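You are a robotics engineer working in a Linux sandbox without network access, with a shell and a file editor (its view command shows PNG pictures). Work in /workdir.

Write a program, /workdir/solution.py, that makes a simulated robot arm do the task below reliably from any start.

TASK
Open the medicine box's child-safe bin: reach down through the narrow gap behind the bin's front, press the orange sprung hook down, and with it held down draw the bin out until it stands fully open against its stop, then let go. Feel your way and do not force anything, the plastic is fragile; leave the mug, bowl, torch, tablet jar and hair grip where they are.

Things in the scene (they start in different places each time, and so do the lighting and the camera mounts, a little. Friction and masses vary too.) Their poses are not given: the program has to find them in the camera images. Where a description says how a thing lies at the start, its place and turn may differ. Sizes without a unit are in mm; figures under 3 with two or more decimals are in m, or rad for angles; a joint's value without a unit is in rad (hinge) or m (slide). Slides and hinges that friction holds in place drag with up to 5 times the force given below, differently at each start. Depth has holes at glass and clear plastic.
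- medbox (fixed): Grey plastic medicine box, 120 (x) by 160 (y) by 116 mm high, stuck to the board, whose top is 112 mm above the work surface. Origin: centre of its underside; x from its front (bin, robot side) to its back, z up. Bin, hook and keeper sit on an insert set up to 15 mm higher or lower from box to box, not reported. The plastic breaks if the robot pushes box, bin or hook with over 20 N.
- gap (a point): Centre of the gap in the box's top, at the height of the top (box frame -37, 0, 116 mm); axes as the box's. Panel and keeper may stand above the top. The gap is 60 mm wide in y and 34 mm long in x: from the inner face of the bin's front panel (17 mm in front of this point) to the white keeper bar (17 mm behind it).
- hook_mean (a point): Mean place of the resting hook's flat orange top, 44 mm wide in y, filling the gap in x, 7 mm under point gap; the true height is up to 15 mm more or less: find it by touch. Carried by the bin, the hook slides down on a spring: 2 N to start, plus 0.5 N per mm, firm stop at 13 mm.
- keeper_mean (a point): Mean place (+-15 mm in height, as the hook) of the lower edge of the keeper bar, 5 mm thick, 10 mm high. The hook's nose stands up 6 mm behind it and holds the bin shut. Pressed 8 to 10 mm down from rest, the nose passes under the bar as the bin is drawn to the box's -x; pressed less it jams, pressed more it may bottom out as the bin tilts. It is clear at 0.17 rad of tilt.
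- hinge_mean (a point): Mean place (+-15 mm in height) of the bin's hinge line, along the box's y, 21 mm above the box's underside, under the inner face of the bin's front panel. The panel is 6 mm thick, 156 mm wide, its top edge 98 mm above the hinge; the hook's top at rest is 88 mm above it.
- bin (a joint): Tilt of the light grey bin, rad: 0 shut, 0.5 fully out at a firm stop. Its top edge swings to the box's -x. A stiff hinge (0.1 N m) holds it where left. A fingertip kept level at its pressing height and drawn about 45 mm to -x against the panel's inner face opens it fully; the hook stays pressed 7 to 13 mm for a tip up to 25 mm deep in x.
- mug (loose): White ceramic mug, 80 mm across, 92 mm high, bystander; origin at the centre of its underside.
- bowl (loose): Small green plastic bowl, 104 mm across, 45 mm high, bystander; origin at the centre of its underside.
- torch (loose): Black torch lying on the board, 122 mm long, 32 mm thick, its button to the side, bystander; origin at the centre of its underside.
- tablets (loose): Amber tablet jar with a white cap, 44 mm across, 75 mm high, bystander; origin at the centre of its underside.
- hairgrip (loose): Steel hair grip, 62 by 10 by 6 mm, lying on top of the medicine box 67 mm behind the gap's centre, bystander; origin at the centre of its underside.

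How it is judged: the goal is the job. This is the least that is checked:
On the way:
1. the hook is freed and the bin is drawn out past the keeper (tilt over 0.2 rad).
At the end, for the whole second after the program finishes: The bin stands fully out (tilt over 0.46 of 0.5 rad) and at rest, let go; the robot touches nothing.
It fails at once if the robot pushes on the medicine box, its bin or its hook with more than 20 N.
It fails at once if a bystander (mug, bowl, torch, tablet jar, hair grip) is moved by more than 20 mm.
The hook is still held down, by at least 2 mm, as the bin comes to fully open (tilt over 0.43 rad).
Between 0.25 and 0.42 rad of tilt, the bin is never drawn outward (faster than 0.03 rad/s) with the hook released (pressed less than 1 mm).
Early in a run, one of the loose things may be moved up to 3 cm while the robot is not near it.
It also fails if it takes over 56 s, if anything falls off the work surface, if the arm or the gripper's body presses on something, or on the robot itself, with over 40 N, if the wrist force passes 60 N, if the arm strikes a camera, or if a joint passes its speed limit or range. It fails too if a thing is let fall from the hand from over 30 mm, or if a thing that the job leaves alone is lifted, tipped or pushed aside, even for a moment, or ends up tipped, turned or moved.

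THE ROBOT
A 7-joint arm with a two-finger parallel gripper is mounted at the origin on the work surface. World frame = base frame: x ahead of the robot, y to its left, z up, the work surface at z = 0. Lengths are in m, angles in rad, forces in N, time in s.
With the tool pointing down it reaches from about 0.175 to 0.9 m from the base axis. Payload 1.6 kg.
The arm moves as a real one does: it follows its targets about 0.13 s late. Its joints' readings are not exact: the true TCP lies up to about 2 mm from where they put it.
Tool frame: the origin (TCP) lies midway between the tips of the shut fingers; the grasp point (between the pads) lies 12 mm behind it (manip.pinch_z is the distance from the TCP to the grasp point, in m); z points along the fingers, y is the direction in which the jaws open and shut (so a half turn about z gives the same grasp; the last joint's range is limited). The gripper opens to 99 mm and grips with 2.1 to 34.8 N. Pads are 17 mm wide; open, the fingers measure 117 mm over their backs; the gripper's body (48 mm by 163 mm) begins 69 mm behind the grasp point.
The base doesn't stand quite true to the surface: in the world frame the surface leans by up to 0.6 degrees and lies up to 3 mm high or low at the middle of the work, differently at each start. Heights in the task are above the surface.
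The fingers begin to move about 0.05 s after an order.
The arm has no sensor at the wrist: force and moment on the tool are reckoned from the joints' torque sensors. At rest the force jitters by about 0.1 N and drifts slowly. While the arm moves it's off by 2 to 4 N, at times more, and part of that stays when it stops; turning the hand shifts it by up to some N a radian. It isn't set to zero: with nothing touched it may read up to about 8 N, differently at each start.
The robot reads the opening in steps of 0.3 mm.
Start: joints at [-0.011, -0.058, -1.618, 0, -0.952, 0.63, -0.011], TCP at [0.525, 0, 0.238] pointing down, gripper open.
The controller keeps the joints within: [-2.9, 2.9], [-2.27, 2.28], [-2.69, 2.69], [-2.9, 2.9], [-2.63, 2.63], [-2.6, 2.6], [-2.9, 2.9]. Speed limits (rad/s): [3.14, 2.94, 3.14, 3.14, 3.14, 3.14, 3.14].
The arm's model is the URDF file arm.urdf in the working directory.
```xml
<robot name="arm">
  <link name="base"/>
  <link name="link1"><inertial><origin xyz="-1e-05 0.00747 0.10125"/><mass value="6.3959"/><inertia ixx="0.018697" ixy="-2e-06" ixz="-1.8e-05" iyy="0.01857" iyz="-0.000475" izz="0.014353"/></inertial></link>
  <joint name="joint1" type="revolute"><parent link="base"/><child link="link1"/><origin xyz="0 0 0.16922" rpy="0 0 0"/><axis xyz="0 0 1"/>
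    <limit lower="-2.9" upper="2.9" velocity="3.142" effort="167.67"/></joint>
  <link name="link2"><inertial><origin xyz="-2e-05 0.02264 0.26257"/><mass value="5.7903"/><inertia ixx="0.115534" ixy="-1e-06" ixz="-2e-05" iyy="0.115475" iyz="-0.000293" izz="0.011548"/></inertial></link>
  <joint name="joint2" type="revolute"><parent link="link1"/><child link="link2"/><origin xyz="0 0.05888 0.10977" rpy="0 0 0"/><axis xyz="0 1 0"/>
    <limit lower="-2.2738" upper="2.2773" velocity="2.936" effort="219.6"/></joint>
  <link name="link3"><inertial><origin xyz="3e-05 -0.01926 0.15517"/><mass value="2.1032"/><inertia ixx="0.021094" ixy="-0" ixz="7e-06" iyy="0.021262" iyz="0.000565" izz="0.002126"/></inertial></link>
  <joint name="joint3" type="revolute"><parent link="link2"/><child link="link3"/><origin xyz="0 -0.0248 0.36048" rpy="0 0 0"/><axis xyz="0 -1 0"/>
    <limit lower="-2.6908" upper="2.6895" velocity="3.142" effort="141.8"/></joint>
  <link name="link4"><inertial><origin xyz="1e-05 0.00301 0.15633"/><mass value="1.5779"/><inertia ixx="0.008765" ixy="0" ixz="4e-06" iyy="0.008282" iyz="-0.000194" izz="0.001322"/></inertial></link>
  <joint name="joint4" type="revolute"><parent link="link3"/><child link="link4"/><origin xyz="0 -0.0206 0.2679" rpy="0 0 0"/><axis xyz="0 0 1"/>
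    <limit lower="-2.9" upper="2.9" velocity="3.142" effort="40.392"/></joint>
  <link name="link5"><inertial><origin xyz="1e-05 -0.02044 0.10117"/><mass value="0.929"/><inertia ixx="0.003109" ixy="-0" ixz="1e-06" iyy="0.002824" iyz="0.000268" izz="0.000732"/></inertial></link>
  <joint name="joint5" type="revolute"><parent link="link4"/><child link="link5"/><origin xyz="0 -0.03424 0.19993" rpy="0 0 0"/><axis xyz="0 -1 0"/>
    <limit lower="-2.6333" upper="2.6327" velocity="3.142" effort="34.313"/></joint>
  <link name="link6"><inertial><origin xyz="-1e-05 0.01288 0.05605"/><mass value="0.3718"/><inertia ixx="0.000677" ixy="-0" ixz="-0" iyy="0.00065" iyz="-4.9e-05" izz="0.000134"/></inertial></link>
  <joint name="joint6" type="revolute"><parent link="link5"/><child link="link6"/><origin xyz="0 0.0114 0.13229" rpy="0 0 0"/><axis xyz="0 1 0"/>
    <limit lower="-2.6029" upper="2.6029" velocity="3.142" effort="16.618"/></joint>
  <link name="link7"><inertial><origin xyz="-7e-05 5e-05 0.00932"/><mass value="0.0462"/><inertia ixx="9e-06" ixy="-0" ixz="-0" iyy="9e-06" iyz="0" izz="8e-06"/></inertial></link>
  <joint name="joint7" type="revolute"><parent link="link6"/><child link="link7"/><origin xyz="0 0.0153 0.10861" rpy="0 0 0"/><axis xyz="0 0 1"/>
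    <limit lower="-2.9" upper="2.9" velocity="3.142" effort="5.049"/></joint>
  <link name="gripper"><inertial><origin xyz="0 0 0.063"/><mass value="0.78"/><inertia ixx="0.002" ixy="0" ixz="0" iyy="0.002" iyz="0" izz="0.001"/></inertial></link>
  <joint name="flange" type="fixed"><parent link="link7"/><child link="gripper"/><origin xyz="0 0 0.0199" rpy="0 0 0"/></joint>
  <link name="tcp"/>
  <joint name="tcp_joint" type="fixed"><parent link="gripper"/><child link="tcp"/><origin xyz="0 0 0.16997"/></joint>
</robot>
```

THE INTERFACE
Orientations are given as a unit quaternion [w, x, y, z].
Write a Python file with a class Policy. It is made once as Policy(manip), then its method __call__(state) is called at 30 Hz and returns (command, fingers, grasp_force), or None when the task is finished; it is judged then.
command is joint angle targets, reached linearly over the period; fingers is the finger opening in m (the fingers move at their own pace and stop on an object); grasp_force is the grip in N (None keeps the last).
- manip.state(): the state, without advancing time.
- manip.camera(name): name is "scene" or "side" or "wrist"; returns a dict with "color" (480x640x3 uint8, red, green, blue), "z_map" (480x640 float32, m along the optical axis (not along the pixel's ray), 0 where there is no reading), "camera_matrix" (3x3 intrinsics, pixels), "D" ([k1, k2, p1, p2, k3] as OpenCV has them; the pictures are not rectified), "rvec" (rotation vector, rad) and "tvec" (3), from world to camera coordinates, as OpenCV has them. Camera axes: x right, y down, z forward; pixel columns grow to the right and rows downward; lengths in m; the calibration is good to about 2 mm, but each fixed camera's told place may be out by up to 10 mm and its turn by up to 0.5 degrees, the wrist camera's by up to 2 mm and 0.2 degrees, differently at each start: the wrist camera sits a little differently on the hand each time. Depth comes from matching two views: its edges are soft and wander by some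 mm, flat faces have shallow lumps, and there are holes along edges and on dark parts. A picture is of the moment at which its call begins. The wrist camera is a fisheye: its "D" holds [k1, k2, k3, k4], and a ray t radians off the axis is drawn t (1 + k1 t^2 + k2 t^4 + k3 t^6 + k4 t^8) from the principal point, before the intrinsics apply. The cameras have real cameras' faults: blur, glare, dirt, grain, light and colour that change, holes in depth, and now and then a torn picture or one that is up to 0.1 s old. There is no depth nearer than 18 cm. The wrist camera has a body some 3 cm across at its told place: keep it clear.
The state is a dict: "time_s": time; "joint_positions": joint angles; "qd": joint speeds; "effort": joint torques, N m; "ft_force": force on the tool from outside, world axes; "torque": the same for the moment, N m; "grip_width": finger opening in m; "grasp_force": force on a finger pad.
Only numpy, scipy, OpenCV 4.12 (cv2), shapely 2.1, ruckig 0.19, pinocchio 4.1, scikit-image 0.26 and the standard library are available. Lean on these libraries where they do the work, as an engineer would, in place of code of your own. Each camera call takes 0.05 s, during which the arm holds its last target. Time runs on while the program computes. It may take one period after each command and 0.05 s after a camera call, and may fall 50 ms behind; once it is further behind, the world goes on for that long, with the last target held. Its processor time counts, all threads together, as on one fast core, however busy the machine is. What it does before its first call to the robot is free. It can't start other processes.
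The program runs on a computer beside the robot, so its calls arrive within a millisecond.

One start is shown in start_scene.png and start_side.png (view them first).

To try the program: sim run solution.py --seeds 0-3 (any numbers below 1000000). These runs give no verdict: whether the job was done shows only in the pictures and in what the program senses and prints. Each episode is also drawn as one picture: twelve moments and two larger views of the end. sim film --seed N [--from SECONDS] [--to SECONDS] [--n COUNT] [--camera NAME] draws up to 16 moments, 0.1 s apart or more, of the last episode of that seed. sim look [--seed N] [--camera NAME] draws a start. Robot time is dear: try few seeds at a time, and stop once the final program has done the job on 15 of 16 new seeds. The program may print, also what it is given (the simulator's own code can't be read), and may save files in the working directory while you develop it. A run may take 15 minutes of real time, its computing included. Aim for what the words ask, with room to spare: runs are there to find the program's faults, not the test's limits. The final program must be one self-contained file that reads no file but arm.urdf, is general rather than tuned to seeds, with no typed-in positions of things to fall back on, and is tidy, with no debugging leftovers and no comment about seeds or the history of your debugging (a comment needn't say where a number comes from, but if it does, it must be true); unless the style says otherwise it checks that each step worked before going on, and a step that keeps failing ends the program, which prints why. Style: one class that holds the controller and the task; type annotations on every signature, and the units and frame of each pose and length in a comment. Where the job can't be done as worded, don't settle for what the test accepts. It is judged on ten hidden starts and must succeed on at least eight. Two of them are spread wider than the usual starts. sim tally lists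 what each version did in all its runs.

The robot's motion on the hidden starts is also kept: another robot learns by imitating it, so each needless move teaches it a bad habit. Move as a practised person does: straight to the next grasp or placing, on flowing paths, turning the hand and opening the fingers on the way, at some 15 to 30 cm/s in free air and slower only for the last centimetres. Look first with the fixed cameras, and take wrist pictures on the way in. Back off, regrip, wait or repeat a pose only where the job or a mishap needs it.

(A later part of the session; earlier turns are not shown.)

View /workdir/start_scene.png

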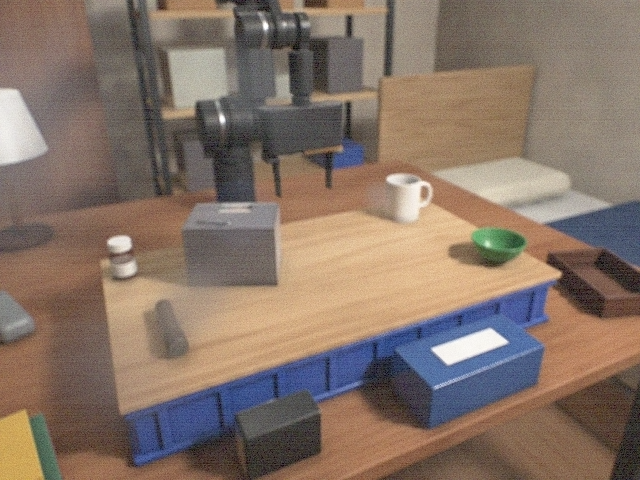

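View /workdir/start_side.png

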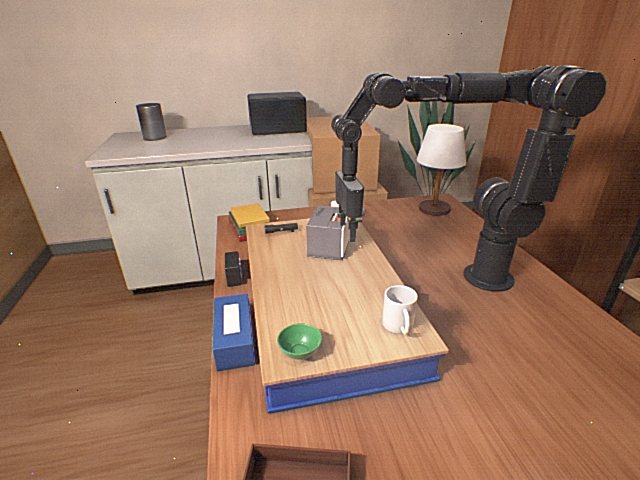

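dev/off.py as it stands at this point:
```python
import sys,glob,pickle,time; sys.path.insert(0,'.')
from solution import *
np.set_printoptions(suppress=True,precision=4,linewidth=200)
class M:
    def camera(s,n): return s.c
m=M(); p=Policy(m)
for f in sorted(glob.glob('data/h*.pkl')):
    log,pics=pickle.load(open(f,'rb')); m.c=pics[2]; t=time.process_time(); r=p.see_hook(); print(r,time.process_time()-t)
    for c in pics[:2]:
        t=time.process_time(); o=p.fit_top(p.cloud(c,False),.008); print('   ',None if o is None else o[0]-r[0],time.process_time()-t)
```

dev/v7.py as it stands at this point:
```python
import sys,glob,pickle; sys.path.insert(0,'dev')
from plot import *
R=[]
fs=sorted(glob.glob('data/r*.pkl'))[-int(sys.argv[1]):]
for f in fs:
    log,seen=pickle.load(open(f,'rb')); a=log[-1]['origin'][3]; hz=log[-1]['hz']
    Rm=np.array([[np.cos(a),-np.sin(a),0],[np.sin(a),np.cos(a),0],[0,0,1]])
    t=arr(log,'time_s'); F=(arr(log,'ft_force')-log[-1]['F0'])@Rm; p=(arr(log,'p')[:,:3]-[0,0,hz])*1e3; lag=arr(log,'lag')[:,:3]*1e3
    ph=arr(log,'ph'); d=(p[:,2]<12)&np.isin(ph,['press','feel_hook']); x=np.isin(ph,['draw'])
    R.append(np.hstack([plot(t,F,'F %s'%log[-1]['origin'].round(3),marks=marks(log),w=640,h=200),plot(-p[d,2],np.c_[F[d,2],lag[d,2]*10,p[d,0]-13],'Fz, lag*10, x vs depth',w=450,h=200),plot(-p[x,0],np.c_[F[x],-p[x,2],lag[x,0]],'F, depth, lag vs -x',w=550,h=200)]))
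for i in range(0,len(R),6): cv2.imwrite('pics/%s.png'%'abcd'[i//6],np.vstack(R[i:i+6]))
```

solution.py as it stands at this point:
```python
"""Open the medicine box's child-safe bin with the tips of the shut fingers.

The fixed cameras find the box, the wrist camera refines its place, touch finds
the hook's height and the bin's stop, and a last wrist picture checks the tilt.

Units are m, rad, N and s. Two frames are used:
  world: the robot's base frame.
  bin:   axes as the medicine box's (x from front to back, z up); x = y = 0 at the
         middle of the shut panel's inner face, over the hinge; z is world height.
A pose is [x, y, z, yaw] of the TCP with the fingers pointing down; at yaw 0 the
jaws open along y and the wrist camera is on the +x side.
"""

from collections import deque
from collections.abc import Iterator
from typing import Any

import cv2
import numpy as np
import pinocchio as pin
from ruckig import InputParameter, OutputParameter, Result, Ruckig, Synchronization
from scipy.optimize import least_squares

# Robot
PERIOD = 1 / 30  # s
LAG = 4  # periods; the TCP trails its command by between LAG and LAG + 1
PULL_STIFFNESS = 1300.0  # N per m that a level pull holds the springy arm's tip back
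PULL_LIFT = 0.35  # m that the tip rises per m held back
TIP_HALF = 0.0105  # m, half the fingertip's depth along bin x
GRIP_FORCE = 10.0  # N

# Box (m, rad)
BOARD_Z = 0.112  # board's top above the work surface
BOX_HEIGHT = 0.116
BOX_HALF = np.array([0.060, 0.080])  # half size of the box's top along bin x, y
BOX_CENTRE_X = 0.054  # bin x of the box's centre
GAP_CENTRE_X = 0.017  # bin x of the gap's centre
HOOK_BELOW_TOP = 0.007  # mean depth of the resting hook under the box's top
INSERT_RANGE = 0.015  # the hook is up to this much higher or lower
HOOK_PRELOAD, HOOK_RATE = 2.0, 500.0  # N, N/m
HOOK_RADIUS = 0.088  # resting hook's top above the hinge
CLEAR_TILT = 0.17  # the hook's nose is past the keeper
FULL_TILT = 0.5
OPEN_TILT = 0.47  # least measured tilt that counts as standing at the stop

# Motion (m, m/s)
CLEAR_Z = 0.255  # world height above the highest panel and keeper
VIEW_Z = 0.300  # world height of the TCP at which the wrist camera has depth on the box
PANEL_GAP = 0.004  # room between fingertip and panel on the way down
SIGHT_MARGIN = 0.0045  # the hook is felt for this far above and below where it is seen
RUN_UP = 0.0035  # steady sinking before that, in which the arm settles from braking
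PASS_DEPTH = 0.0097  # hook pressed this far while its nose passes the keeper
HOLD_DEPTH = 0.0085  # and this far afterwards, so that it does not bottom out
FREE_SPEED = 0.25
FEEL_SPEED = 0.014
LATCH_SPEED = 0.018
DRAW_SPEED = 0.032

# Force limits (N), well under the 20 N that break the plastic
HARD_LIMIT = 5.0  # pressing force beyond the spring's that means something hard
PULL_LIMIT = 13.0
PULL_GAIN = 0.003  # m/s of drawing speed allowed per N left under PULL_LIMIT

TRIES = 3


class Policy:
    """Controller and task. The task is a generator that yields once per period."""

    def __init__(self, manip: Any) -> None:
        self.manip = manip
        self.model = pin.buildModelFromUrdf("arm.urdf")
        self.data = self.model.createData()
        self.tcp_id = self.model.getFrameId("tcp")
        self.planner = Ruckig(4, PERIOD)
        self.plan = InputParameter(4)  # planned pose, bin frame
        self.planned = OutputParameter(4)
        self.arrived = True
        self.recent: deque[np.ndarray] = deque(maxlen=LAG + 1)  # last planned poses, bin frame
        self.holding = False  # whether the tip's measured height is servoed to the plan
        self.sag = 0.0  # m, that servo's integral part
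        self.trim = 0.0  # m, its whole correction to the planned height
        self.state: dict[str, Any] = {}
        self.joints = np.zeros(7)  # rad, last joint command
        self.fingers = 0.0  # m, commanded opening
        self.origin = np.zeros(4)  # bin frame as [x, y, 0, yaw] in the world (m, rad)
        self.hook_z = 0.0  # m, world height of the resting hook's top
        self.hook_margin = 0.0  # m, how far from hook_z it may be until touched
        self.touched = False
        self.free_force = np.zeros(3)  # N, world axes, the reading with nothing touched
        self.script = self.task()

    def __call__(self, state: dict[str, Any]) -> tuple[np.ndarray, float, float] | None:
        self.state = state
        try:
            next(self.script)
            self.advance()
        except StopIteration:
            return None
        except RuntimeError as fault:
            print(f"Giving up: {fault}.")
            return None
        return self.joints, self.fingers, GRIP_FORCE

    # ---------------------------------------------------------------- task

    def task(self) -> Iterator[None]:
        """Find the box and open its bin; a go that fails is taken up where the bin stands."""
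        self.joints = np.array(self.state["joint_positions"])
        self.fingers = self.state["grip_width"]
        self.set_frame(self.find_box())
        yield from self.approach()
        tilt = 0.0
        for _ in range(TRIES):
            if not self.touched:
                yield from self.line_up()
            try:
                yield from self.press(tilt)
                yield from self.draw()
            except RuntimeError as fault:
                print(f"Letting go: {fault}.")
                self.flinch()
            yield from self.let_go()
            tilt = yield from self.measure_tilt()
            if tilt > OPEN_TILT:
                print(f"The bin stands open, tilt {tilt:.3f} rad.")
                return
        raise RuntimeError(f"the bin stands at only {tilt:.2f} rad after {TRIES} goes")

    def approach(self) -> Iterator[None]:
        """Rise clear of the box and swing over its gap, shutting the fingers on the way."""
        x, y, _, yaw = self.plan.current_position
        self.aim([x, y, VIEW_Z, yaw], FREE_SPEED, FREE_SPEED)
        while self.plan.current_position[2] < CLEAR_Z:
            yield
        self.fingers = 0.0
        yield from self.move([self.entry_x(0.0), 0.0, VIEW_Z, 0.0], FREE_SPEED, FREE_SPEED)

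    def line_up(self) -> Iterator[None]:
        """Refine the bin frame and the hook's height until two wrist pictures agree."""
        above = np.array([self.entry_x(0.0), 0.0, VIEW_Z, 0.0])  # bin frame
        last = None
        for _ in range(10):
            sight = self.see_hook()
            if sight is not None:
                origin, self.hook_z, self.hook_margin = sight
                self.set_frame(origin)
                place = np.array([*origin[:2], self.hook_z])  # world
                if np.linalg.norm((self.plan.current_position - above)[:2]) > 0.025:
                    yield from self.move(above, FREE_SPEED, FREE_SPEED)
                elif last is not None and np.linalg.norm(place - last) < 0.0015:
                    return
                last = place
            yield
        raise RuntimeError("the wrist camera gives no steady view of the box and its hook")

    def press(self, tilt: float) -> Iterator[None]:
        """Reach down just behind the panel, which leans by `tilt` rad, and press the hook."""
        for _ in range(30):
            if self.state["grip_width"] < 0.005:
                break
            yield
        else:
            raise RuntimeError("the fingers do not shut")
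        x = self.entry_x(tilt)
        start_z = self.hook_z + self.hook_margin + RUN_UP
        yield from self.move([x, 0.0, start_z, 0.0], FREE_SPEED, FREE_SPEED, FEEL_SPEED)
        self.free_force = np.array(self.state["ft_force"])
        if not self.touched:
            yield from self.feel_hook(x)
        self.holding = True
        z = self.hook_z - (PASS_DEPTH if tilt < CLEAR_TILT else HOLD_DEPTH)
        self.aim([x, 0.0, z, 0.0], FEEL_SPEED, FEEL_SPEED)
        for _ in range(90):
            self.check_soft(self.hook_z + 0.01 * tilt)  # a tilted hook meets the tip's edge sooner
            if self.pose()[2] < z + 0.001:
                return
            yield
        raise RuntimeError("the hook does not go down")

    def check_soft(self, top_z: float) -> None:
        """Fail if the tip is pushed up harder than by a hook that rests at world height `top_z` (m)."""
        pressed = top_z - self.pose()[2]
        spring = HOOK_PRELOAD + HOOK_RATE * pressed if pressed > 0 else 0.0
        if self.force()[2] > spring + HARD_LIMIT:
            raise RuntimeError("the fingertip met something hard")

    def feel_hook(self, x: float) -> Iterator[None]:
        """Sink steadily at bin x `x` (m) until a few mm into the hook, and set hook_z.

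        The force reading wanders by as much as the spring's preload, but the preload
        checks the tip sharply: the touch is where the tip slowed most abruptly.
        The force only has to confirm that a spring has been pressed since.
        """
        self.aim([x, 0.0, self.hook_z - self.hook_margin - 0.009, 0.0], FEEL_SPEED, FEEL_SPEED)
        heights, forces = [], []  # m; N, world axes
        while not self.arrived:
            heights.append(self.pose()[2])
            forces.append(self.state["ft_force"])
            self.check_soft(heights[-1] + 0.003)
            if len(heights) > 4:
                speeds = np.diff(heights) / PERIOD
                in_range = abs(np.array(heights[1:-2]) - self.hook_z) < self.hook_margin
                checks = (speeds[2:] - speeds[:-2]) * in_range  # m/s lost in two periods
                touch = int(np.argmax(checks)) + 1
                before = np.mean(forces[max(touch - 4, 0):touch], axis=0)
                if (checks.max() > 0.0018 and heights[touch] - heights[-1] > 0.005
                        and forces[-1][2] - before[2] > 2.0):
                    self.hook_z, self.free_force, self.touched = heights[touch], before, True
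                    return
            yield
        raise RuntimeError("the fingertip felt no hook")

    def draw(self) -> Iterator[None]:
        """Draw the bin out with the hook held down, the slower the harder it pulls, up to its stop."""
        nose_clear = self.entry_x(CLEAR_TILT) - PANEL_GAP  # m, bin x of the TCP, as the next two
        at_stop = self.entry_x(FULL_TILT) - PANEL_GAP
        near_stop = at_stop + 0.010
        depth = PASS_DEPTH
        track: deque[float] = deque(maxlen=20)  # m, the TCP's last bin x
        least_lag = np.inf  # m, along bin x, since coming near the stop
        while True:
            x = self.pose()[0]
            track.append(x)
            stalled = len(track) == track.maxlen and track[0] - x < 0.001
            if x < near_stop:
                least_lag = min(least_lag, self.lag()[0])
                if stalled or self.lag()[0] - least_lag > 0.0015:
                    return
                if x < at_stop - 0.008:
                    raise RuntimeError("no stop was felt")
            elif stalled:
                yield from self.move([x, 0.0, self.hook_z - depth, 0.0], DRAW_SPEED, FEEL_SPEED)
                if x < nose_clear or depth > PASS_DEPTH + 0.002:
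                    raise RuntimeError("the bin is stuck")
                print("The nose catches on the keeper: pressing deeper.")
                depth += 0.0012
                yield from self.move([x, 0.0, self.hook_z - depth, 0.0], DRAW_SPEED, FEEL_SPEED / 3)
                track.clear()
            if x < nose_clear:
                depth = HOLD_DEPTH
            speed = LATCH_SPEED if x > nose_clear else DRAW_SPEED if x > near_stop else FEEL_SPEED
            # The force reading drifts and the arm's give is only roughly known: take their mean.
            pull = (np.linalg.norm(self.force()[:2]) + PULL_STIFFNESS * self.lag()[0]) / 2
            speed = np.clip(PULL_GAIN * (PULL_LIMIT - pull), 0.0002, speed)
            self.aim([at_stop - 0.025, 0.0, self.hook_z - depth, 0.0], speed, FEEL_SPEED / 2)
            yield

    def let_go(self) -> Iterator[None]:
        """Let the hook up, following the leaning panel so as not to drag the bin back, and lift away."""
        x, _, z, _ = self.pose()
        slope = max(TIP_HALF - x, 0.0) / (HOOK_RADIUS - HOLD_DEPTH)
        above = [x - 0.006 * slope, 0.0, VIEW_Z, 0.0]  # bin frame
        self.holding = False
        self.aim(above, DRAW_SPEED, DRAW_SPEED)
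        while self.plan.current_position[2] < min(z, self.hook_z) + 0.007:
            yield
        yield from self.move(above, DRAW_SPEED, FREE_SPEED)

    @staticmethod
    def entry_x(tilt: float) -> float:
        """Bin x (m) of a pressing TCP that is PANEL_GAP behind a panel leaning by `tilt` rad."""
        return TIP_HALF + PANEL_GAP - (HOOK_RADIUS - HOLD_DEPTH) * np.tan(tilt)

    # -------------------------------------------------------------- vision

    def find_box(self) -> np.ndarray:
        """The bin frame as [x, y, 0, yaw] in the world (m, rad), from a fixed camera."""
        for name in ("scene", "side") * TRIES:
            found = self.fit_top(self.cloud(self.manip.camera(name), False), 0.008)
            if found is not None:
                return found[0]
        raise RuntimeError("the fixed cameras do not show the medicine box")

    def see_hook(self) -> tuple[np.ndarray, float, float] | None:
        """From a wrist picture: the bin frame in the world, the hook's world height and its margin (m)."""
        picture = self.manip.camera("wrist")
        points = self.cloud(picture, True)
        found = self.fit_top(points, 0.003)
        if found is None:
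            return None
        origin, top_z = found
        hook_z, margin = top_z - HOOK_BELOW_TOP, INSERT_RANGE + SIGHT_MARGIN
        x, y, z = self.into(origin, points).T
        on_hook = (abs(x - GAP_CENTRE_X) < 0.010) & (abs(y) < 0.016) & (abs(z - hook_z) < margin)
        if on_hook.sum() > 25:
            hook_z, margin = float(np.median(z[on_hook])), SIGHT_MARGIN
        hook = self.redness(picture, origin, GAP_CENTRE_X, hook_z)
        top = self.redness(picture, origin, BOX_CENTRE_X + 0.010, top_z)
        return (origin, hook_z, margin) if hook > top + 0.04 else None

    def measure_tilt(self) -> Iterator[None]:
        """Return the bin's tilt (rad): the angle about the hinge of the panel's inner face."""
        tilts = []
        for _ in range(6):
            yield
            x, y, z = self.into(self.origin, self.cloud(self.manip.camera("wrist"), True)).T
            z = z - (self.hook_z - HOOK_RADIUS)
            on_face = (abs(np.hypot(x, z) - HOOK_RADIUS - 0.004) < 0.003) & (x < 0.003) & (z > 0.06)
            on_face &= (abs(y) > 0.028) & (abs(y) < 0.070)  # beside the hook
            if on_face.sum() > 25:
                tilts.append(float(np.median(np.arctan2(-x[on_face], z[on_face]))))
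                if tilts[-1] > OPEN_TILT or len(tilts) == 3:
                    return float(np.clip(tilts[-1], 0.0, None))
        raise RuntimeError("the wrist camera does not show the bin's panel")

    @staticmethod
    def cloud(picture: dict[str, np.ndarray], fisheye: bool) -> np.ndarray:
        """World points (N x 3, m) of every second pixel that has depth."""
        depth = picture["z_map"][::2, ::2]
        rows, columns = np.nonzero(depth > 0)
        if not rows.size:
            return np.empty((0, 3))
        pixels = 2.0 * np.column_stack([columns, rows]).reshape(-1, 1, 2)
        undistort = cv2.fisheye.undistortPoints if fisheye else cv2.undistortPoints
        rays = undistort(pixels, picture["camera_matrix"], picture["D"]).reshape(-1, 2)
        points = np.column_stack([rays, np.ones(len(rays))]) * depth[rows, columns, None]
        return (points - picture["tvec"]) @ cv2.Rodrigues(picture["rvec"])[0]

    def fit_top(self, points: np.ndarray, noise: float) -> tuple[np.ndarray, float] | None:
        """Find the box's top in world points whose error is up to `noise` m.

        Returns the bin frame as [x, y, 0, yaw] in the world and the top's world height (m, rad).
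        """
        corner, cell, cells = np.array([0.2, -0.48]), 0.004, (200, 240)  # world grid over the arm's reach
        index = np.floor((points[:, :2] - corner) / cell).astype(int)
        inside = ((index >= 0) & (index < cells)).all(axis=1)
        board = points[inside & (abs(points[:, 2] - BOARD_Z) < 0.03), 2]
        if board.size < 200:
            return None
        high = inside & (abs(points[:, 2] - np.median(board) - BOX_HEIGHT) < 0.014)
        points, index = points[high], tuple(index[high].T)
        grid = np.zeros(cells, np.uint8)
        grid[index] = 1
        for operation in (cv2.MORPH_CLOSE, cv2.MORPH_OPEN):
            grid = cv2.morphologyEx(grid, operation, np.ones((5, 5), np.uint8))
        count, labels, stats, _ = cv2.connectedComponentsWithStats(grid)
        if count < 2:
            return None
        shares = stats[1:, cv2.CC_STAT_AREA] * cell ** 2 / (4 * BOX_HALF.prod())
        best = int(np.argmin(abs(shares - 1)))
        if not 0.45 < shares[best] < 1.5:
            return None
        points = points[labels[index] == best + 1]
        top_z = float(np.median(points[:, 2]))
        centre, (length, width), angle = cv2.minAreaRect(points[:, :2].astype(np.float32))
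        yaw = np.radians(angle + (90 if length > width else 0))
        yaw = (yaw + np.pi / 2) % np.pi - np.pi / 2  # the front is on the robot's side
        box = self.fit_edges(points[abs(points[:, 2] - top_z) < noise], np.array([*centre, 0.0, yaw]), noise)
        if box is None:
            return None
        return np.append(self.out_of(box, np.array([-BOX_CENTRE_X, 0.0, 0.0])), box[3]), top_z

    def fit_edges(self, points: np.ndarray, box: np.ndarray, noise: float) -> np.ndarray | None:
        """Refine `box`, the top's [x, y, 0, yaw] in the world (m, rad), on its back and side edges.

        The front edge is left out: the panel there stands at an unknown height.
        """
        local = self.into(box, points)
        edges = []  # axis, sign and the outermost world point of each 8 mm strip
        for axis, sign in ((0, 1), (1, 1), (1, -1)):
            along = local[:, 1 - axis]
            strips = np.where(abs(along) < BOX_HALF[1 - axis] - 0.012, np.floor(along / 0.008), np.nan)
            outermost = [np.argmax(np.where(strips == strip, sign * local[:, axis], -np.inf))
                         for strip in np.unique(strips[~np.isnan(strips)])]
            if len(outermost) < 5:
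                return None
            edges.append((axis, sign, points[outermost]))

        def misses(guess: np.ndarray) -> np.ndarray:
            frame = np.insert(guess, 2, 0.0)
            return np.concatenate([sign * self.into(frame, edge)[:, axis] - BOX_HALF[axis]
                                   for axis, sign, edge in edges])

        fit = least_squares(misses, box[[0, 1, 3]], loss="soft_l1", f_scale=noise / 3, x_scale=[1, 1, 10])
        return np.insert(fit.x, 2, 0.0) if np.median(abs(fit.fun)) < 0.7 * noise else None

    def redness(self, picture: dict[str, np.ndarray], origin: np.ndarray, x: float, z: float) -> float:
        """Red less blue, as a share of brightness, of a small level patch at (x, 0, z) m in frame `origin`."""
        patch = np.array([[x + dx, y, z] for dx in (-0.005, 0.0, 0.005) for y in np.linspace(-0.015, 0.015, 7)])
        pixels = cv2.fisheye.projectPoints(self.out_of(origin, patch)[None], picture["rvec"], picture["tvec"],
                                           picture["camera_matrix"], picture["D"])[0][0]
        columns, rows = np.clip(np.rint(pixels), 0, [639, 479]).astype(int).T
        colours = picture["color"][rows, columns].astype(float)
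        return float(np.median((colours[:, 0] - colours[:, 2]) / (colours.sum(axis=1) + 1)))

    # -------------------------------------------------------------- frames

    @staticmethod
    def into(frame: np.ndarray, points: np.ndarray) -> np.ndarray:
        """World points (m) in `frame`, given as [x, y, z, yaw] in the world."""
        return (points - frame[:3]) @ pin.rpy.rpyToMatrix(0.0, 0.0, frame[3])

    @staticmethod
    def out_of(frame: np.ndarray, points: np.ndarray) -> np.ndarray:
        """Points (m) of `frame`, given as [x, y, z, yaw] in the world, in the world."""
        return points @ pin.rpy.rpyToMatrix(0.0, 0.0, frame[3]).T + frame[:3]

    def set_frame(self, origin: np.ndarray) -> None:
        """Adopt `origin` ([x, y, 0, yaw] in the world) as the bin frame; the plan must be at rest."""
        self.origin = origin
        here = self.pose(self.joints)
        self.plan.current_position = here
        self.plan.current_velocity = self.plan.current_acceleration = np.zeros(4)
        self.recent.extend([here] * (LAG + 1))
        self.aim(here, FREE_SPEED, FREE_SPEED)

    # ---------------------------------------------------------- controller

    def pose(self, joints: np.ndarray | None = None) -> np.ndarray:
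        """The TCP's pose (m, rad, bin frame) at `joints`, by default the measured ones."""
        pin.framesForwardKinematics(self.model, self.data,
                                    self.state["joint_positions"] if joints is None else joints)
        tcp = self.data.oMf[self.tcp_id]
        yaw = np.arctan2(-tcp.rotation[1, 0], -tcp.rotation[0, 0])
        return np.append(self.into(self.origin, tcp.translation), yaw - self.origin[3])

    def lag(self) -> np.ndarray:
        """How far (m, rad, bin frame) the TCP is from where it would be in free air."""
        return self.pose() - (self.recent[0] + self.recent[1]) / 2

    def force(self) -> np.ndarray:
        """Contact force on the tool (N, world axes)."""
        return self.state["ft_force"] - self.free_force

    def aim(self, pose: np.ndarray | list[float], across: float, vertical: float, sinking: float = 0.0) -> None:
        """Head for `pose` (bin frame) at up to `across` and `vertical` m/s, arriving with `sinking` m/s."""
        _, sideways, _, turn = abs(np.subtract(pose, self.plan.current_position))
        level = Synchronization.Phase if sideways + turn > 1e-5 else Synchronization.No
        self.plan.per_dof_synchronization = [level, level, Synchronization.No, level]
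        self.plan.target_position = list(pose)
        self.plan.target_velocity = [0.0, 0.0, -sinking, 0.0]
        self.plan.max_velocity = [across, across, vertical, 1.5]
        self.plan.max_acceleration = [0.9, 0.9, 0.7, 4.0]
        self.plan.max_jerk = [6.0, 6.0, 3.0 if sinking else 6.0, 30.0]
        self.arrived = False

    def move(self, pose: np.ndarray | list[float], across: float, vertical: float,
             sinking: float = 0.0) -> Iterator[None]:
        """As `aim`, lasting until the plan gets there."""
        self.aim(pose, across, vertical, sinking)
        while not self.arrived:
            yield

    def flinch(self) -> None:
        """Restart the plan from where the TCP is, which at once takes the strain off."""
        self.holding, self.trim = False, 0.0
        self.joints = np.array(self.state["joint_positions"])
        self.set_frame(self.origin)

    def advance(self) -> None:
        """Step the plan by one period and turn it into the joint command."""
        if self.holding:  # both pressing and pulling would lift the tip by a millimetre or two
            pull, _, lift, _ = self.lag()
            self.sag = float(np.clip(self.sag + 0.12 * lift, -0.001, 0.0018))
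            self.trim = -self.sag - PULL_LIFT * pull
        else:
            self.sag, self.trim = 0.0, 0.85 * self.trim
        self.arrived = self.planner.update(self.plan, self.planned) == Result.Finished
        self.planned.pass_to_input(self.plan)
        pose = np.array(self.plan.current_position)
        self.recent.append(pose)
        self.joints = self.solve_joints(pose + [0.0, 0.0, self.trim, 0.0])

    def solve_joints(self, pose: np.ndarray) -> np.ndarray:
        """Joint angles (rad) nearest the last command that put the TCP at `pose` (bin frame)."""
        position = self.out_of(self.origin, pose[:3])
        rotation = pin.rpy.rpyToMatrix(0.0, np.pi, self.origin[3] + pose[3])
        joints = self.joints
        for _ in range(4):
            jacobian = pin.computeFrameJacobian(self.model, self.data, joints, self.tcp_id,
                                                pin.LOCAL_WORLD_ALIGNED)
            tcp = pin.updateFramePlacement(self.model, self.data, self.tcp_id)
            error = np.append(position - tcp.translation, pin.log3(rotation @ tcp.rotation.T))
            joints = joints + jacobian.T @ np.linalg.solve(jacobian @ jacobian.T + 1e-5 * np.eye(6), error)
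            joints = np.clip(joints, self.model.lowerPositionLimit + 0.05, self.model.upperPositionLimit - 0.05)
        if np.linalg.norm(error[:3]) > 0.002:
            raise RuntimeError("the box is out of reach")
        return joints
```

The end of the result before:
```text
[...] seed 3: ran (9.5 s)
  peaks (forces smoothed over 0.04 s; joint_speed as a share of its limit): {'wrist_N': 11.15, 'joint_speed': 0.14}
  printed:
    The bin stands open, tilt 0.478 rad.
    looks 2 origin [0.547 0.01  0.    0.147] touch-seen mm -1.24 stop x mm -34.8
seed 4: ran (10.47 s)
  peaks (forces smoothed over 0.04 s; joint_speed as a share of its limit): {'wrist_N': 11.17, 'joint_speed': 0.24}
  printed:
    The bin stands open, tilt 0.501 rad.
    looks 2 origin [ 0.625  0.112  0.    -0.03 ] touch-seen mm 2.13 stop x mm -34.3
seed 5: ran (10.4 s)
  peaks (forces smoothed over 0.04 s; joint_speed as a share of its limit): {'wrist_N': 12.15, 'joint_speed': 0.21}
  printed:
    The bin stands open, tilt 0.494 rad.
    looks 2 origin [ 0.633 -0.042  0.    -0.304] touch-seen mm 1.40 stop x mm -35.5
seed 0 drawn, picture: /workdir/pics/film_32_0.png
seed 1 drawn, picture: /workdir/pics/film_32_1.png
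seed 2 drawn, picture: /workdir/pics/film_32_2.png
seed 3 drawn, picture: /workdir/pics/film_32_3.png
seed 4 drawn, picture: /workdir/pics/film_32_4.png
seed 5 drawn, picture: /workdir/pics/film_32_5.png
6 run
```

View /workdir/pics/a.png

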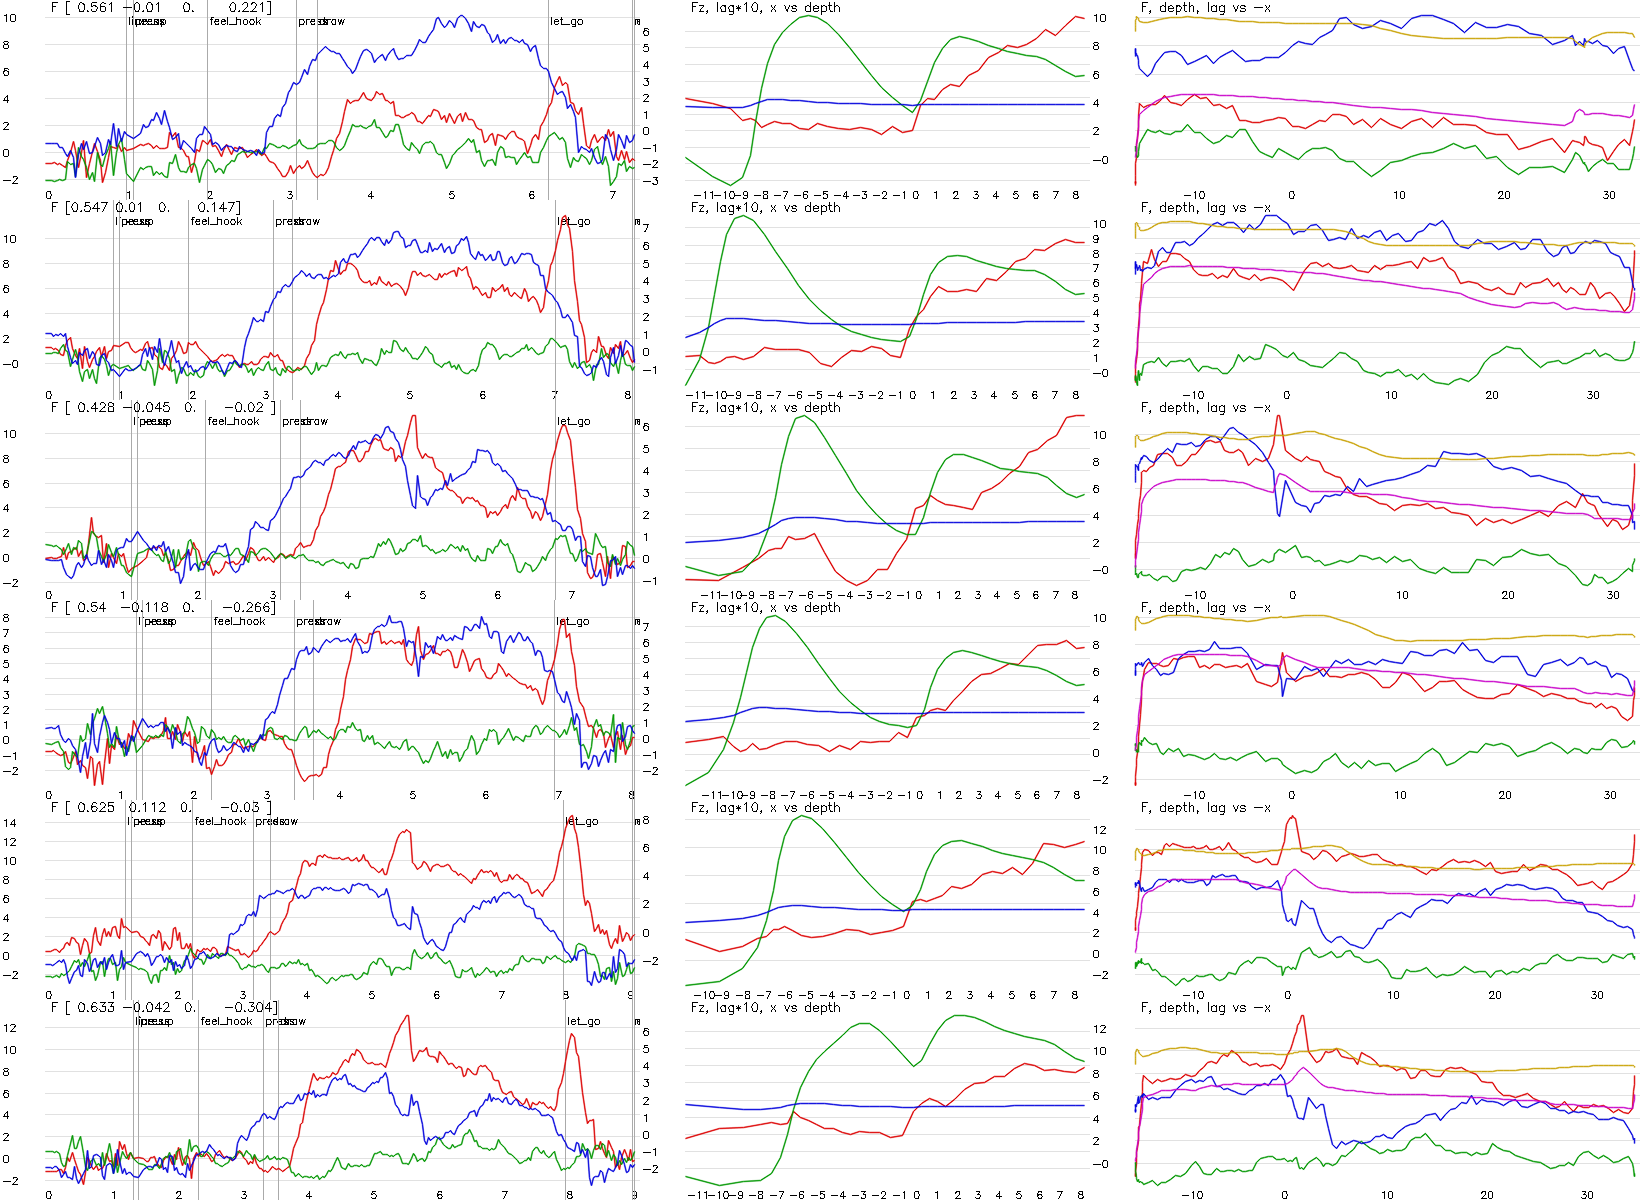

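```bash
cd /workdir; cat > dev/off2.py <<'E'
import sys,glob,pickle,time; sys.path.insert(0,'.')
from solution import *
np.set_printoptions(suppress=True,precision=2,linewidth=200)
class M:
    def camera(s,n): return s.c
m=M(); p=Policy(m)
def face(o,hz,c):
    x,y,z=p.into(o,p.cloud(c,True)).T; z=z-hz+.088; r=np.hypot(x,z); out=[]
    for r0 in(.080,.086,.090,.092,.094):
        k=(abs(r-r0)<.002)&(x<.003)&(z>.06)&(abs(y)>.028)&(abs(y)<.07); out.append((k.sum(),round(float(np.median(np.arctan2(-x[k],z[k]))),3) if k.any() else None))
    return [(int(a),b) for a,b in out]
for f in sorted(glob.glob('data/h*.pkl')):
    log,pics=pickle.load(open(f,'rb')); m.c=pics[3]; o,hz,_=p.see_hook()
    L=p.into(o,p.cloud(m.c,True)); top=np.median(L[(abs(L[:,0]-.07)<.02)&(abs(L[:,1])<.06),2]); T=L[(abs(L[:,2]-top)<.003)&(abs(L[:,0]-.08)<.02)&(abs(L[:,1])<.1)]
    k=(abs(L[:,1])<.018)&(abs(L[:,2]-hz-.005)<.002)&(abs(L[:,0])<.01)
    print('width',np.ptp(np.percentile(T[:,1],[.5,99.5]))*1e3,'face x',np.median(L[k,0])*1e3)
f=sorted(glob.glob('data/p*.pkl'))[-1]; log,pics=pickle.load(open(f,'rb')); m.c=pics[2]; o,hz,_=p.see_hook(); print(face(o,hz,pics[-1]))
E
python3 dev/off2.py; sim film --seed 0 --from 6.6 --to 9.3 --n 12 --camera side
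```

View /workdir/pics/film_32_3.png

```text
width 157.08738609574885 face x 1.0950741918963687
width 156.64646728935938 face x 1.2541785040049755
width 156.261848692217 face x 0.6514119001765715
width 156.6820413267833 face x 1.3069708148240289
width 156.03342656843168 face x 0.9781147487345881
width 157.2804991211711 face x 1.0387477282393731
width 156.62056407519685 face x 0.8368020833929188
width 156.22368243507117 face x 1.5472196983193902
[(97, 0.486), (215, 0.151), (156, 0.076), (77, 0.488), (70, 0.489)]
picture: /workdir/pics/part_1_0.png
```

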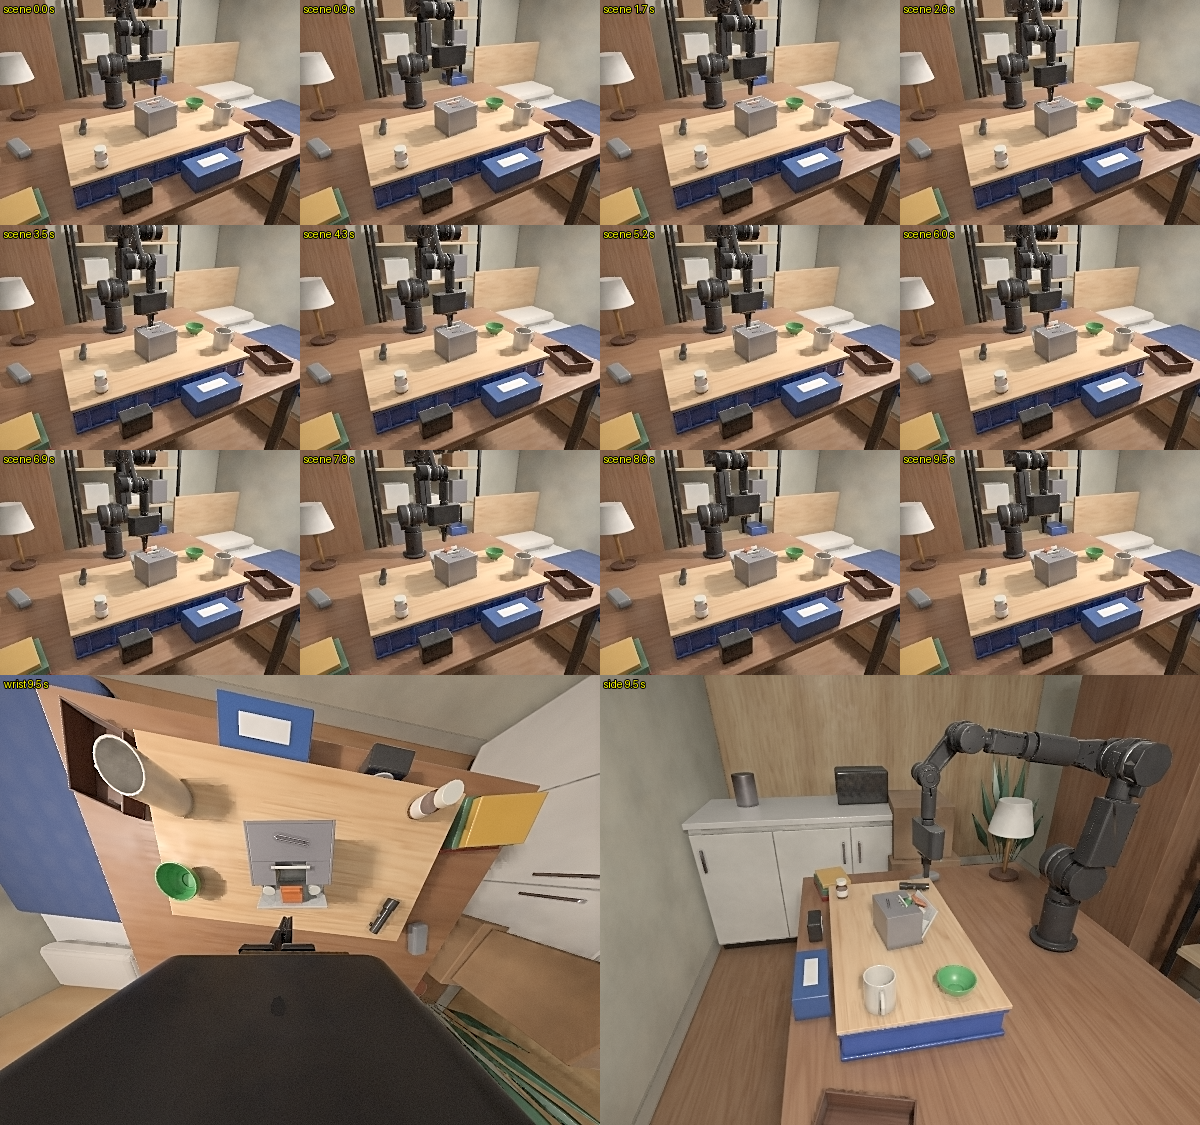

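```bash
cd /workdir; python3 - <<'E'
s=open('solution.py').read()
def rep(a,b):
    global s
    assert s.count(a)==1,a
    s=s.replace(a,b)
def between(a,b,new):
    global s
    i=s.index(a); j=s.index(b,i); s=s[:i]+new+s[j:]
rep("TIP_HALF = 0.0105","TIP_HALF = 0.0095")
rep("PANEL_GAP = 0.004 ","PANEL_GAP = 0.005 ")
rep("PASS_DEPTH = 0.0097 ","PASS_DEPTH = 0.010 ")
rep("RUN_UP = 0.0035  # steady sinking before that, in which the arm settles from braking","RUN_UP = 0.0075  # steady sinking before that, from the keeper's top, in which the arm settles")
between("        def misses","    def redness",'''        def misses(guess: np.ndarray) -> np.ndarray:
            x, y, yaw, swell = guess  # soft depth edges lie `swell` m outside the true ones
            frame = np.array([x, y, 0.0, yaw])
            return np.concatenate([sign * self.into(frame, edge)[:, axis] - BOX_HALF[axis] - swell
                                   for axis, sign, edge in edges])

        fit = least_squares(misses, [*box[[0, 1, 3]], 0.0], loss="soft_l1", f_scale=noise / 3,
                            x_scale=[1, 1, 10, 1])
        if np.median(abs(fit.fun)) > 0.5 * noise or abs(fit.x[3]) > 1.5 * noise:
            return None
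        return np.insert(fit.x[:3], 2, 0.0)

''')
between("    def measure_tilt","    @staticmethod\n    def cloud",'''    def measure_tilt(self) -> Generator[None, None, float]:
        """Return the bin's tilt (rad), looking up to three times before believing a low one.

        The panel's inner face points at the hinge, so its angle about the hinge is the commonest.
        """
        tilts = []
        for _ in range(6):
            yield
            x, y, z = self.into(self.origin, self.cloud(self.manip.camera("wrist"), True)).T
            z = z - (self.hook_z - HOOK_RADIUS)
            near = (abs(np.hypot(x, z) - 0.083) < 0.012) & (abs(y) < 0.07) & (x < 0.003) & (z > 0.055)
            angles = np.arctan2(-x[near], z[near])
            if angles.size > 10:
                alike = abs(angles[:, None] - np.arange(0.0, 0.6, 0.005)) < 0.015
                tilts.append(float(np.median(angles[alike[:, alike.sum(axis=0).argmax()]])))
                if tilts[-1] > OPEN_TILT or len(tilts) == 3:
                    return tilts[-1] if tilts[-1] > OPEN_TILT else max(float(np.median(tilts)), 0.0)
        raise RuntimeError("the wrist camera does not show the bin's panel")

''')
rep("import Iterator","import Generator, Iterator")
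between("        self.fingers = 0.0\n        yield from self.move([self.entry_x(0.0)","    def line_up",'''        self.aim([self.entry_x(0.0), 0.0, VIEW_Z, 0.0], FREE_SPEED, FREE_SPEED)
        while not self.arrived:
            if self.pose()[2] > CLEAR_Z:
                self.fingers = 0.0
            yield

''')
open('solution.py','w').write(s)
import glob,pickle,numpy as np
log,_=pickle.load(open(sorted(glob.glob('data/r*.pkl'))[-1],'rb')); print([(round(l['time_s'],2),round(l['grip_width']*1e3),round(l['p'][2]*1e3)) for l in log[:50:3]])
E
OMP_NUM_THREADS=1 python3 dev/off.py; python3 dev/off2.py
mk(){ cat solution.py dev/tail.py > dev/$1.py; cat >> dev/$1.py; }
mk fa <<'E'
    def feel_hook(s,x):
        yield from super().feel_hook(x)
        s.hook_z+=0.0045 if s.origin[1]<-.1 else .0025
E
mk fb <<'E'
    n=0
    def line_up(s):
        yield from super().line_up(); s.n+=1
        if s.n==1: s.set_frame(s.origin+[0.013,0,0,0])
    def draw(s):
        s.n+=1
        for _ in super().draw():
            if s.n==3 and s.pose()[0]<-.012: return
            yield
E
sim run dev/fa.py --seeds 0,2;  sim run dev/fb.py --seeds 1; python3 dev/v7.py 3
```

View /workdir/pics/a.png

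```text
[(0.0, 99, 238), (0.15, 99, 238), (0.25, 99, 239), (0.35, 99, 244), (0.45, 93, 256), (0.55, 70, 274), (0.65, 43, 290), (0.75, 17, 301), (0.85, 2, 305), (0.95, 1, 304), (1.05, 1, 302), (1.15, 1, 301), (1.25, 1, 300), (1.35, 1, 299), (1.55, 1, 302), (1.65, 1, 302), (1.75, 1, 300)]
(array([ 0.429 , -0.0449,  0.    , -0.0214]), 0.22744286675859274, 0.0045) 0.01600338400000001
    [ 0.0061 -0.0023  0.      0.016 ] 0.017029613
    None 0.012145098999999993
(array([ 0.5623, -0.0097,  0.    ,  0.2231]), 0.22706615194742338, 0.0045) 0.012673279999999953
    [ 0.0118 -0.0147  0.      0.0167] 0.015114870999999974
    [ 0.0024  0.0024  0.     -0.0111] 0.015413061000000006
(array([0.5476, 0.0101, 0.    , 0.1475]), 0.22109799947860403, 0.0045) 0.010384006999999973
    [ 0.0021 -0.0046  0.      0.0157] 0.014551191000000019
    [0.0046 0.0139 0.     0.0044] 0.013405390000000073
(array([ 0.5408, -0.1182,  0.    , -0.2585]), 0.21913775447558986, 0.0045) 0.011138488000000057
    [ 0.0054 -0.0043  0.     -0.0183] 0.015416091999999937
    [0.0068 0.009  0.     0.0127] 0.015519120999999969
(array([ 0.6335, -0.0413,  0.    , -0.3089]), 0.22829469829697419, 0.0045) 0.010033796999999955
    [ 0.0073 -0.0092  0.      0.0166] 0.01305499099999996
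    [ 0.0042  0.0106  0.     -0.0029] 0.013508929000000003
(array([ 0.6258,  0.1126,  0.    , -0.0296]), 0.22047388230528836, 0.0045) 0.010816008000000044
    [-0.0008 -0.009   0.      0.0208] 0.01558419099999997
    [ 0.0012 -0.0046  0.      0.0132] 0.015577290999999938
(array([ 0.5181, -0.06  ,  0.    ,  0.2002]), 0.2254768774244505, 0.0045) 0.010894328000000009
    [ 0.007  -0.0071  0.      0.0173] 0.013493080000000046
    [-0.0014  0.0176  0.     -0.0597] 0.013437471000000034
(array([ 0.5748,  0.0534,  0.    , -0.6537]), 0.22293555494384762, 0.0045) 0.01140584999999994
    [ 0.0012 -0.0003  0.      0.0011] 0.016738724999999954
    [0.0077 0.0083 0.     0.01  ] 0.016872822999999926
width 157.09609735511842 face x 0.18145449083755905
width 156.9161040052531 face x 0.053307318912437215
width 156.384567339924 face x -0.5819781719024637
width 156.72496087064007 face x 0.440755736582424
width 156.03867780142977 face x -0.026941381324569465
width 157.23969345212996 face x 0.27143633703969755
width 156.63392893814515 face x -0.3746033587890195
width 155.97886014884548 face x 0.39252003858810747
[(74, 0.497), (242, 0.15), (150, 0.075), (87, 0.496), (82, 0.499)]
seed 0: ran (12.83 s)
  peaks (forces smoothed over 0.04 s; joint_speed as a share of its limit): {'wrist_N': 15.9, 'joint_speed': 0.16}
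  printed:
    The nose catches on the keeper: pressing deeper.
    The nose catches on the keeper: pressing deeper.
    The bin stands open, tilt 0.518 rad.
    looks 2 origin [ 0.541 -0.118  0.    -0.26 ] touch-seen mm 3.83 stop x mm -36.6
seed 2: ran (9.8 s)
  peaks (forces smoothed over 0.04 s; joint_speed as a share of its limit): {'wrist_N': 10.94, 'joint_speed': 0.17}
  printed:
    The bin stands open, tilt 0.518 rad.
    looks 2 origin [ 0.429 -0.045  0.    -0.025] touch-seen mm 3.64 stop x mm -35.4
seed 0 drawn, picture: /workdir/pics/film_34_0.png
seed 2 drawn, picture: /workdir/pics/film_34_2.png
2 run
seed 1: ran (9.43 s)
  peaks (forces smoothed over 0.04 s; joint_speed as a share of its limit): {'wrist_N': 24.65, 'joint_speed': 0.24}
  printed:
    The bin stands open, tilt 0.570 rad.
    looks 2 origin [ 0.574 -0.01   0.     0.219] touch-seen mm -0.27 stop x mm -26.5
seed 1 drawn, picture: /workdir/pics/film_35_1.png
1 run
```

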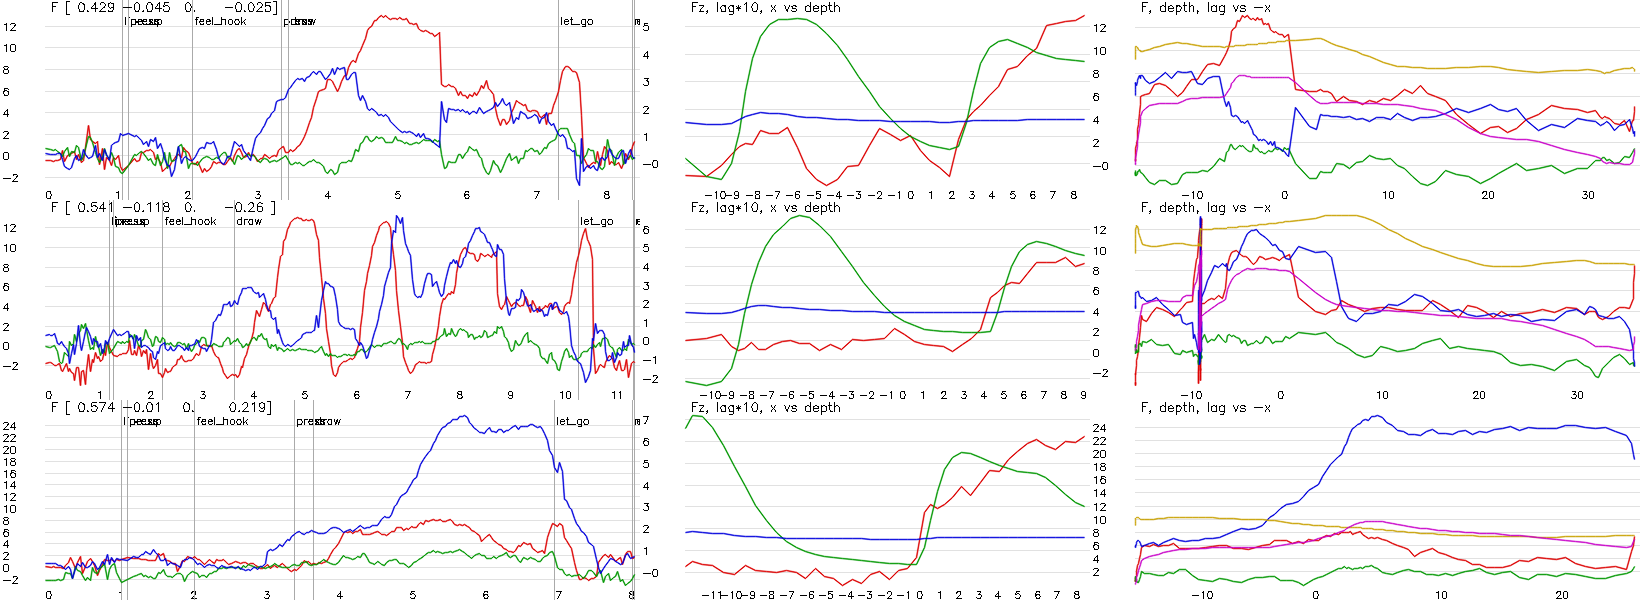

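```bash
cd /workdir; python3 - <<'E'
s=open('solution.py').read()
def rep(a,b):
    global s
    assert s.count(a)==1,a
    s=s.replace(a,b)
def between(a,b,new):
    global s
    i=s.index(a); j=s.index(b,i); s=s[:i]+new+s[j:]
between("PULL_LIMIT = 13.0","TRIES = 3","""PULL_LIMIT = 13.0  # drawing stops at this pull
PUSH_LIMIT = 16.0  # or at this downward push
DRAW_GAIN = 0.003  # m/s of drawing speed allowed per N left under those two
BOTTOM_FORCE = 11.0  # a downward push beyond this means the hook has bottomed out
RELIEF_GAIN = 0.001  # m/s at which the tip then rises, per N beyond it

""")
rep("""        depth = PASS_DEPTH
""","""        depth, relief = PASS_DEPTH, 0.0  # m
""")
between("            speed = np.clip(PULL_GAIN","            yield\n\n    def let_go","""            push = self.force()[2]
            speed = np.clip(DRAW_GAIN * min(PULL_LIMIT - pull, PUSH_LIMIT - push), 0.0002, speed)
            relief = float(np.clip(relief + RELIEF_GAIN * PERIOD * (push - BOTTOM_FORCE), 0.0, 0.004))
            self.aim([at_stop - 0.025, 0.0, self.hook_z - depth + relief, 0.0], speed, FEEL_SPEED / 2)
""")
open('solution.py','w').write(s)
E
mk(){ cat solution.py dev/tail.py > dev/$1.py; cat >> dev/$1.py; }
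mk fa <<'E'
    def line_up(s):
        yield from super().line_up()
        s.set_frame(s.origin+[0.013,0,0,0])
E
mk fb <<'E'
    n=0;k=0
    def line_up(s):
        yield from super().line_up(); s.n+=1
        if s.n==1: s.set_frame(s.origin+[0.02,0,0,0])
    def draw(s):
        s.k+=1
        for _ in super().draw():
            if s.k==1 and s.pose()[0]<-.010: raise RuntimeError('injected')
            yield
E
sim run dev/fa.py --seeds 1;  sim run dev/fb.py --seeds 3; python3 dev/v7.py 2
```

View /workdir/pics/a.png

```text
seed 1: ran (10.57 s)
  peaks (forces smoothed over 0.04 s; joint_speed as a share of its limit): {'wrist_N': 14.99, 'joint_speed': 0.24}
  printed:
    Letting go: no stop was felt.
    The bin stands open, tilt 0.597 rad.
    looks 2 origin [ 0.574 -0.01   0.     0.219] touch-seen mm -0.27 stop x mm -41.5
seed 1 drawn, picture: /workdir/pics/film_36_1.png
1 run
seed 3: ran (16.23 s)
  peaks (forces smoothed over 0.04 s; joint_speed as a share of its limit): {'wrist_N': 11.47, 'joint_speed': 0.14}
  printed:
    Letting go: the fingertip met something hard.
    Letting go: injected.
    The bin stands open, tilt 0.490 rad.
    looks 4 origin [0.548 0.01  0.    0.145] touch-seen mm -1.27 stop x mm -35.7
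seed 3 drawn, picture: /workdir/pics/film_37_3.png
1 run
```

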